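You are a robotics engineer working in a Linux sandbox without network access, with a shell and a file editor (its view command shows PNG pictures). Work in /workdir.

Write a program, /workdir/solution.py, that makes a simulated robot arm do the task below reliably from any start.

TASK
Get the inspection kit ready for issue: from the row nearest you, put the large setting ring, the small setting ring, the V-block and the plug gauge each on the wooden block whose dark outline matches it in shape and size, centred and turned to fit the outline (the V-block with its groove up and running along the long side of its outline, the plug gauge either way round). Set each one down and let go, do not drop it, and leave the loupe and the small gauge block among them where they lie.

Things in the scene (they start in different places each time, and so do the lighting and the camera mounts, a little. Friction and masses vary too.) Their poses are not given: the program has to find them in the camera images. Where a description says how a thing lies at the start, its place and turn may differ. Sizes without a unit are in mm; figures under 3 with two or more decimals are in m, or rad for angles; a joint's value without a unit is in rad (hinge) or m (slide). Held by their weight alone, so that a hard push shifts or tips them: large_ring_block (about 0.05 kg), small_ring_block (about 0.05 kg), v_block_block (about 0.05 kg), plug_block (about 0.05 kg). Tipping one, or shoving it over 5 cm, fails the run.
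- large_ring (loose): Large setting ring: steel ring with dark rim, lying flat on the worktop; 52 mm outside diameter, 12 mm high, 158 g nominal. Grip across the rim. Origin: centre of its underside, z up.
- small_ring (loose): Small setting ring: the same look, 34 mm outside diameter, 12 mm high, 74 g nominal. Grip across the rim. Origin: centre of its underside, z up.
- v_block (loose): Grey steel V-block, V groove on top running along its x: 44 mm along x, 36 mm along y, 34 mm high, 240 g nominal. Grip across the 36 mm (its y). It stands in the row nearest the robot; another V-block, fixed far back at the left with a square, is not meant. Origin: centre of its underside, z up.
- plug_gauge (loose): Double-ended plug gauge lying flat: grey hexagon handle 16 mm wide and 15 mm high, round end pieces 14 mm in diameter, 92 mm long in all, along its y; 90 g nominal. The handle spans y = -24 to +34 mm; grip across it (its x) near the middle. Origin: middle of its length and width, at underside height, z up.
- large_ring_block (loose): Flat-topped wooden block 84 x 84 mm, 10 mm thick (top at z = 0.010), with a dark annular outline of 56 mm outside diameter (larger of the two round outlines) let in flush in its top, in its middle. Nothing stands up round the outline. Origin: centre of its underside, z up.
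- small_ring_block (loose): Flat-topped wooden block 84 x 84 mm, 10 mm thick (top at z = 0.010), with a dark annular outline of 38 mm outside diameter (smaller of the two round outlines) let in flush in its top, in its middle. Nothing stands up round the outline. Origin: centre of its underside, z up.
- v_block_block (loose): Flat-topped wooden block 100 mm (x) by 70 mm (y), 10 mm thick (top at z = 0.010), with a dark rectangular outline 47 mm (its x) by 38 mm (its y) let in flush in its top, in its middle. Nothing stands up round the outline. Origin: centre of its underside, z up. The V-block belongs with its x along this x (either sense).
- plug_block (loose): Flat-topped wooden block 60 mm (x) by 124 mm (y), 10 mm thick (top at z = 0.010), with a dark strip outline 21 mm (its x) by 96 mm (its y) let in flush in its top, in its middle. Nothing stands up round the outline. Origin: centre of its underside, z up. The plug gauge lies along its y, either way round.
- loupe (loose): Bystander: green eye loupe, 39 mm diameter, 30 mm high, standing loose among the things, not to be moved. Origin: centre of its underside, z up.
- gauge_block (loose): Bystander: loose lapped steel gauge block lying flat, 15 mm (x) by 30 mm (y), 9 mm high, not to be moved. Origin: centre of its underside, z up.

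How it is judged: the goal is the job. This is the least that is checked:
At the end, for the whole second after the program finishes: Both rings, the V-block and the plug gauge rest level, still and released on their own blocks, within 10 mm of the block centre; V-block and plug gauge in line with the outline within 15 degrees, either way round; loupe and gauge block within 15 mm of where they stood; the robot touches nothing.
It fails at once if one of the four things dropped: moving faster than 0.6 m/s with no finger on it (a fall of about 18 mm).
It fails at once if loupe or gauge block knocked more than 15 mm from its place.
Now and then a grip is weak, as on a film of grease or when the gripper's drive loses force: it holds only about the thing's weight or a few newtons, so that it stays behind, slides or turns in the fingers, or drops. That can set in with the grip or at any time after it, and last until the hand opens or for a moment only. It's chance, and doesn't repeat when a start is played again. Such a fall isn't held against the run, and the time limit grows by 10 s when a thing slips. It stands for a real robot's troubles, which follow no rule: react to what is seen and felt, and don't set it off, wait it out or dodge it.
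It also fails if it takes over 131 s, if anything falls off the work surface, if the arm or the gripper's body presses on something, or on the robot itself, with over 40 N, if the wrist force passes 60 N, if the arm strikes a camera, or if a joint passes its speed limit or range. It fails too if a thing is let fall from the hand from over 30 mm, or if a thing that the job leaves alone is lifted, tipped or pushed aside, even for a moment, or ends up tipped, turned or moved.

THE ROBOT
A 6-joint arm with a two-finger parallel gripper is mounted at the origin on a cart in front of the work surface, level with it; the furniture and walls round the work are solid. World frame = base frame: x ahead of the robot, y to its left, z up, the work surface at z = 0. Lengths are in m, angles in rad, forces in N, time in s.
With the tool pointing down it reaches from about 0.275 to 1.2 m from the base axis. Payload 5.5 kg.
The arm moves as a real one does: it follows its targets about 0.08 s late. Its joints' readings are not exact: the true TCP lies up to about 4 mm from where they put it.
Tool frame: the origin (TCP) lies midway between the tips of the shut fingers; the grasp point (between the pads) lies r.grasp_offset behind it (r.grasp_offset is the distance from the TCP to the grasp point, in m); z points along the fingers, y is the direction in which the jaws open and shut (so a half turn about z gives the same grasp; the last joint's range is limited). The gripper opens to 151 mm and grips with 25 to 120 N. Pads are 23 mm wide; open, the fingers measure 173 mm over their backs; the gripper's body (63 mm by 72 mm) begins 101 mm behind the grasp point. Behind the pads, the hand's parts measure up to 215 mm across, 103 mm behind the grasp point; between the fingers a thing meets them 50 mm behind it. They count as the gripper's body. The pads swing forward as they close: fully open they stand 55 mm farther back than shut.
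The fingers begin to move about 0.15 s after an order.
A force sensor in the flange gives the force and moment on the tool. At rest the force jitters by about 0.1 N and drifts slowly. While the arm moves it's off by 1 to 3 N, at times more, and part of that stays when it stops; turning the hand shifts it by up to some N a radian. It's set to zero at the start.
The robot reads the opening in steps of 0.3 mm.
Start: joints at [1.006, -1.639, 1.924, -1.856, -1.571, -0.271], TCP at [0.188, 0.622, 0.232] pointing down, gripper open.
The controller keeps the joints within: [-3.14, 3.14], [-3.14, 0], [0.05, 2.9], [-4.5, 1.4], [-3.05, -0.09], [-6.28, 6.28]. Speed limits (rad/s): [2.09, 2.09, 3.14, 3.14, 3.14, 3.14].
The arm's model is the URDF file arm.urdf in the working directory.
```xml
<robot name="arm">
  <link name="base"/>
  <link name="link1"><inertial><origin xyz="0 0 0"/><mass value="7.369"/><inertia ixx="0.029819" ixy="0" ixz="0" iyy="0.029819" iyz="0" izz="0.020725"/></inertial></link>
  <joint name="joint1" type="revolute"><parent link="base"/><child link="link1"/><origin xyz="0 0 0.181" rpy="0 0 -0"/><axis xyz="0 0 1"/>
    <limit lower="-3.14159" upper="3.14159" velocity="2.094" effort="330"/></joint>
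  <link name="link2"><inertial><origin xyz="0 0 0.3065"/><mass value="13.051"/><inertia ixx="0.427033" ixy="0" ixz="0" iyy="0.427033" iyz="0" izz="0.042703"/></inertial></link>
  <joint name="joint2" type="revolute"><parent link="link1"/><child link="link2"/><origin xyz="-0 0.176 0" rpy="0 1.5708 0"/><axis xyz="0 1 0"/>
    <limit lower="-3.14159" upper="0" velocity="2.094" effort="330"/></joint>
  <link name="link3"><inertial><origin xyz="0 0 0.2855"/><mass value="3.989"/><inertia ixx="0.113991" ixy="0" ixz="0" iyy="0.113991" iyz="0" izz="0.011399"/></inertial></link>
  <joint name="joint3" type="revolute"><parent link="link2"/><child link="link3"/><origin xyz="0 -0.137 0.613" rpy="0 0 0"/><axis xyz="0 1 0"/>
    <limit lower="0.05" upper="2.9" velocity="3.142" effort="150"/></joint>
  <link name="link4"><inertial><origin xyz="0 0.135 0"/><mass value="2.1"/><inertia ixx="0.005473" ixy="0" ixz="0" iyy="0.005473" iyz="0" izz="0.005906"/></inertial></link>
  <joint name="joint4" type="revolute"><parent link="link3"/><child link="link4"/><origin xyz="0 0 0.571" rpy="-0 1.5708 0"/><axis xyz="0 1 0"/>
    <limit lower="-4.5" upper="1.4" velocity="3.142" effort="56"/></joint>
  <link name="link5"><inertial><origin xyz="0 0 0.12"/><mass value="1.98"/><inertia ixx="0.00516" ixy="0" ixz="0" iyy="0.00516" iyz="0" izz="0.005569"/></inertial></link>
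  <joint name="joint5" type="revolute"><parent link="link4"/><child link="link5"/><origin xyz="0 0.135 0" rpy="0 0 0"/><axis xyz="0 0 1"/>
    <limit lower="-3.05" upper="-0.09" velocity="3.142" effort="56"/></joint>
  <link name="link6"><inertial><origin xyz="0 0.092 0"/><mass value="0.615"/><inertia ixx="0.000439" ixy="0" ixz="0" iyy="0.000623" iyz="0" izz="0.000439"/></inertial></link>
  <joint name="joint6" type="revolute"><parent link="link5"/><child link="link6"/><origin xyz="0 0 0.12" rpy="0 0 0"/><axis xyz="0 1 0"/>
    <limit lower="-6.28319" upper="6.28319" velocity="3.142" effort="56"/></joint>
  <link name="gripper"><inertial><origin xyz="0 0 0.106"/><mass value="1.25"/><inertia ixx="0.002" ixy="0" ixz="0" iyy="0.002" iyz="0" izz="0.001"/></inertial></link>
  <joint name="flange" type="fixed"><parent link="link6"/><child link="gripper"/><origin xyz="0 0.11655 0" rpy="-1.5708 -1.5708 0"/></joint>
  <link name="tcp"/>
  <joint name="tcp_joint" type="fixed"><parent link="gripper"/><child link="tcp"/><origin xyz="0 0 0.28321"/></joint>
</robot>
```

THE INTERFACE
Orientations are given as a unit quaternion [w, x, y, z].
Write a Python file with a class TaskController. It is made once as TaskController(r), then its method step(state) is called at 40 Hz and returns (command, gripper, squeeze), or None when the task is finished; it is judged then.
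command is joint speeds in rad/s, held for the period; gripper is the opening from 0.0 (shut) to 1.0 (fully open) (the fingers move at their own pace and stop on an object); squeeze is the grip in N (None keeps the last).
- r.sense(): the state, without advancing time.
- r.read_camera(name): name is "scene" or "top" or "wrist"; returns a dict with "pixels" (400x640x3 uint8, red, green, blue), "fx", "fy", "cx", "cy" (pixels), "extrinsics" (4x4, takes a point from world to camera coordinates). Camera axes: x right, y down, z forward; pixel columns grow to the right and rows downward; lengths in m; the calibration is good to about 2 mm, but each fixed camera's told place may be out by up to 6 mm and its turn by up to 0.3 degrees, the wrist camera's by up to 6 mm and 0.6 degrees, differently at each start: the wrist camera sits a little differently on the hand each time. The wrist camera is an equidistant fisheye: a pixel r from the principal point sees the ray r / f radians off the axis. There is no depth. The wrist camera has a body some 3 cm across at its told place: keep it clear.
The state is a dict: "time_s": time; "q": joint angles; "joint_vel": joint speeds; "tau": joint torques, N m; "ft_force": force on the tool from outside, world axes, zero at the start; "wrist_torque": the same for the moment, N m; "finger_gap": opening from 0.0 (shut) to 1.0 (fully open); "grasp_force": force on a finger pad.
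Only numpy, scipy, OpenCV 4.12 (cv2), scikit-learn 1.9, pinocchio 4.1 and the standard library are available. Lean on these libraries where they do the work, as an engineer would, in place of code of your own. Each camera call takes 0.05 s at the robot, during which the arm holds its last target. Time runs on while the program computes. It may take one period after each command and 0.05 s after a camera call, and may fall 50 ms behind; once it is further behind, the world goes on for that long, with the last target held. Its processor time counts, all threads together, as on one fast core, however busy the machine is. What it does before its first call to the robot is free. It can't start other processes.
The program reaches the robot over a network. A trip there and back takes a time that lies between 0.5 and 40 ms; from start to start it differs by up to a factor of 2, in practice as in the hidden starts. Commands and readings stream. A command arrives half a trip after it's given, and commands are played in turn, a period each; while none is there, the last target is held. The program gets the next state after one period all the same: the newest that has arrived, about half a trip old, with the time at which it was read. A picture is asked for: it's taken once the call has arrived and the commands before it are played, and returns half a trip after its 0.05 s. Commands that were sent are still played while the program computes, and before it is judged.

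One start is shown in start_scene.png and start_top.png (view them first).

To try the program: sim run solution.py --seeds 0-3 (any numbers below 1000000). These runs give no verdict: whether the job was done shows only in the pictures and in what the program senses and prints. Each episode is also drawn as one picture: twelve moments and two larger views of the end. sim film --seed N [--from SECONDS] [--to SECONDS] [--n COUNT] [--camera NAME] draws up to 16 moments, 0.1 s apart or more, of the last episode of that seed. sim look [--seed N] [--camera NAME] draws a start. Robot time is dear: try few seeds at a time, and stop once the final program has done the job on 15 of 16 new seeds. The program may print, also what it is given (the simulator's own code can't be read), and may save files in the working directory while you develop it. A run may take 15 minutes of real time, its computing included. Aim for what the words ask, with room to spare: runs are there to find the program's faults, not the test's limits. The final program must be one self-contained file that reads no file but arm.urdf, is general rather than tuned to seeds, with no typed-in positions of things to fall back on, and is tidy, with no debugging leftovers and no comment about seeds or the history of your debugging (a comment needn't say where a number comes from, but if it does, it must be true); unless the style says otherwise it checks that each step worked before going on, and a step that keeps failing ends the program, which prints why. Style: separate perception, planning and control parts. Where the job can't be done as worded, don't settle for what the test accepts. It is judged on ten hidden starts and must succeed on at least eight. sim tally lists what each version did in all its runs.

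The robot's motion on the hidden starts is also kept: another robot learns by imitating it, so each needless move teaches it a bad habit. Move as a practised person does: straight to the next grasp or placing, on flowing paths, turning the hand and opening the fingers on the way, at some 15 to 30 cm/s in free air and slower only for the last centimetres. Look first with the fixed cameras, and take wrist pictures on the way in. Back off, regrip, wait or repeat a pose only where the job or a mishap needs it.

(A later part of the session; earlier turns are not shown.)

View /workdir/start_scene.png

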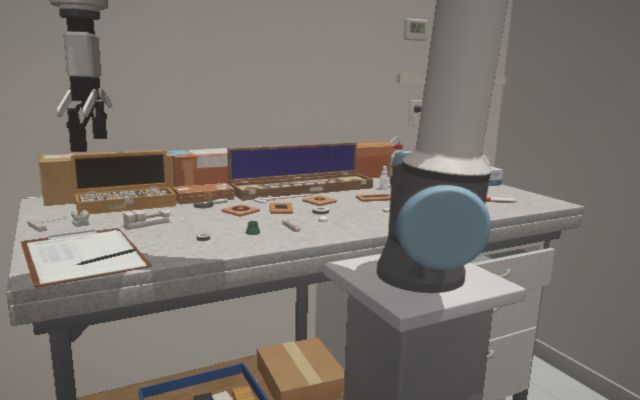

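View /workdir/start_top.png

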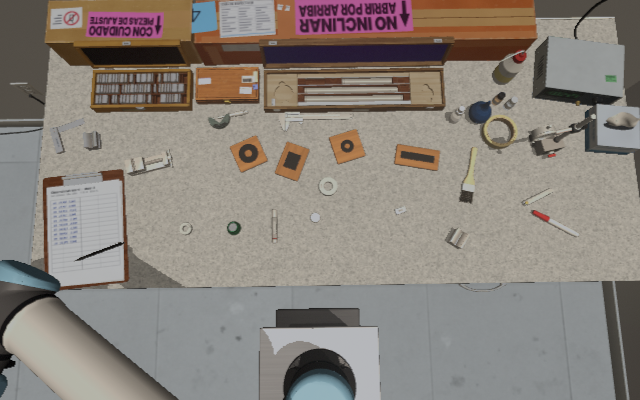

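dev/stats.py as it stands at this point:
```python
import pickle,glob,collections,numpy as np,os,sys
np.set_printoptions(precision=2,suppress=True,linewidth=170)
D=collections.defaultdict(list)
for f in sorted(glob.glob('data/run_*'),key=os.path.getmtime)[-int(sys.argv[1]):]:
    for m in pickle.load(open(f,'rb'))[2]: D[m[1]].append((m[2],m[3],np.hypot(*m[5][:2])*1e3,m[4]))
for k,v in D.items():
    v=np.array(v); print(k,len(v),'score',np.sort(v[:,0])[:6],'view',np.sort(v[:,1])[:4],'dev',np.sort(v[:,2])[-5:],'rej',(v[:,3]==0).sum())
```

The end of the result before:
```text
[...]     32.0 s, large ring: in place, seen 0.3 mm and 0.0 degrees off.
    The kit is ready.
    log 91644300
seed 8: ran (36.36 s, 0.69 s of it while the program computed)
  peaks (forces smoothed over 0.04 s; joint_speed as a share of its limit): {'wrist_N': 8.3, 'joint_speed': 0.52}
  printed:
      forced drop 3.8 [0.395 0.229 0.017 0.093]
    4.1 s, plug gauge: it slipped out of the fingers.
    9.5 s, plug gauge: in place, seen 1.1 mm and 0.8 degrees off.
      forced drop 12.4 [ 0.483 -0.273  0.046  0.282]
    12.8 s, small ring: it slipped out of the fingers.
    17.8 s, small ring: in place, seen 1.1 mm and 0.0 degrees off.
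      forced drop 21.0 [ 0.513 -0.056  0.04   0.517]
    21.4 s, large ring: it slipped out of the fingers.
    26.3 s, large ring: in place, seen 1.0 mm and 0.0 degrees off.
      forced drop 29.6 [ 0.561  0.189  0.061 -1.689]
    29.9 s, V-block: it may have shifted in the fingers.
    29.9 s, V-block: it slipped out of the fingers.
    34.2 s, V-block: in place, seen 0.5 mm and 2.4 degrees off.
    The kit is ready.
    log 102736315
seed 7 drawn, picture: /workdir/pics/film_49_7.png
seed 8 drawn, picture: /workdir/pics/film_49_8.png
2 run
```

```bash
cd /workdir; python3 dev/show.py 91644300 | grep -v False > o1; cp m.png m3.png; python3 dev/show.py 102736315 > o2; python3 dev/stats.py 2; tail -45 o2
```

View /workdir/m3.png

View /workdir/m.png

```text
fingertips 26 score [0.49 0.74 0.74 0.75 0.77 0.82] view [1. 1. 1. 1.] dev [0.44 0.47 0.47 3.56 4.14] rej 5
plug gauge 13 score [0.42 0.42 0.44 0.45 0.51 0.52] view [0.31 0.45 0.52 0.63] dev [1.07 1.2  2.7  3.09 6.97] rej 0
plug gauge's block 6 score [0.75 0.79 0.83 0.85 0.86 0.89] view [0.17 0.17 0.17 0.26] dev [0.22 0.63 0.74 0.78 2.15] rej 3
small ring 17 score [0.15 0.17 0.19 0.2  0.48 0.49] view [0.6  0.65 0.82 0.87] dev [1.11 1.2  1.66 2.03 2.38] rej 4
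large ring's block 19 score [0.75 0.79 0.85 0.85 0.86 0.87] view [0.19 0.24 0.65 0.71] dev [0.83 1.84 2.08 2.1  2.13] rej 2
small ring's block 8 score [0.75 0.82 0.83 0.86 0.87 0.89] view [0.26 0.28 0.3  0.53] dev [0.74 1.05 1.68 2.61 3.27] rej 0
V-block's block 17 score [0.8  0.81 0.83 0.86 0.87 0.87] view [0.2  0.2  0.52 0.7 ] dev [ 1.56  1.64  1.96  7.25 13.09] rej 2
V-block 27 score [0.08 0.11 0.12 0.12 0.13 0.15] view [0.46 0.46 0.52 0.53] dev [15.2  16.19 16.25 16.74 17.5 ] rej 13
large ring 17 score [0.12 0.12 0.13 0.19 0.39 0.46] view [0.68 0.7  0.85 0.86] dev [1.26 1.6  1.69 2.01 2.04] rej 4
     large ring           0.12 1.00 False [1.7 1.1 0. ] 6
     large ring           0.63 1.00 True [-0.2 -0.3  0. ] 13
     small ring's block   0.87 0.30 True [-0.2  0.2  0.2] 17
     small ring           0.51 1.00 True [0.6 0.4 0. ] 17
13 22.87
     fingertips           0.49 1.00 False [-0.4 -0.3  0. ] 12
     large ring           0.61 1.00 True [1.  0.6 0. ] 8
     large ring's block   0.91 1.00 True [-0.8 -0.1  0.2] 4
     V-block's block      0.88 0.98 True [-1.3  0.9  0.2] 4
14 24.69
     large ring           0.39 0.68 True [-0.6 -0.   0. ] 10
     large ring's block   0.87 0.65 True [ 0.5  0.  -0.2] 4
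     V-block's block      0.89 0.94 True [ 1.1  0.5 -0.1] 4
15 26.32
     large ring           0.76 0.85 True [-0.3 -0.8  0. ] 12
     large ring's block   0.86 0.19 False [-0.5 -0.3  0. ] 4
16 27.9
     fingertips           0.98 1.00 True [-0.   0.1  0.6] 12
     V-block              0.54 1.00 True [1.2 6.7 2.7] 9
     V-block's block      0.91 0.89 True [-0.1 -0.8 -0.2] 4
17 29.8
     V-block              0.41 0.52 True [ 4.1 -0.3 -1.2] 10
     V-block's block      0.87 0.70 True [-0.2  0.6  0.2] 4
18 30.75
     fingertips           0.98 1.00 True [0.  0.2 0.6] 12
     V-block              0.15 0.75 False [  5.4 -10.1  13.7] 14
     V-block              0.23 1.00 False [  8.2  14.6 -13.5] 14
     V-block              0.19 1.00 False [-9.2  2.4 -9.6] 14
     V-block              0.19 1.00 False [ -4.6 -14.5  18.5] 14
     V-block              0.35 1.00 True [-2.1 -8.5 -2.8] 14
     V-block              0.24 1.00 False [12.7 10.   2. ] 14
     V-block              0.11 1.00 False [-13.6  11.   -6.2] 14
     V-block              0.20 0.94 False [ 8.7 11.9 -3.4] 14
     V-block              0.37 1.00 True [-1.4 -1.4 -2.2] 13
     V-block's block      0.89 1.00 True [ 6.7 11.3 -5.5] 17
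19 31.32
     fingertips           0.75 1.00 False [0.1 0.4 0.2] 12
     V-block              0.34 0.90 True [ 0.1 -0.5  0.7] 8
     V-block's block      0.88 0.94 True [ 0.2 -0.8  0. ] 4
20 32.98
     V-block              0.30 0.46 True [-0.7 -0.5  2.9] 10
     V-block's block      0.86 0.52 True [0.  0.9 0.2] 4
21 34.2
     V-block              0.51 0.63 True [-0.3  0.   2.7] 12
     V-block's block      0.81 0.20 False [-0.1 -0.1  0. ] 4
```

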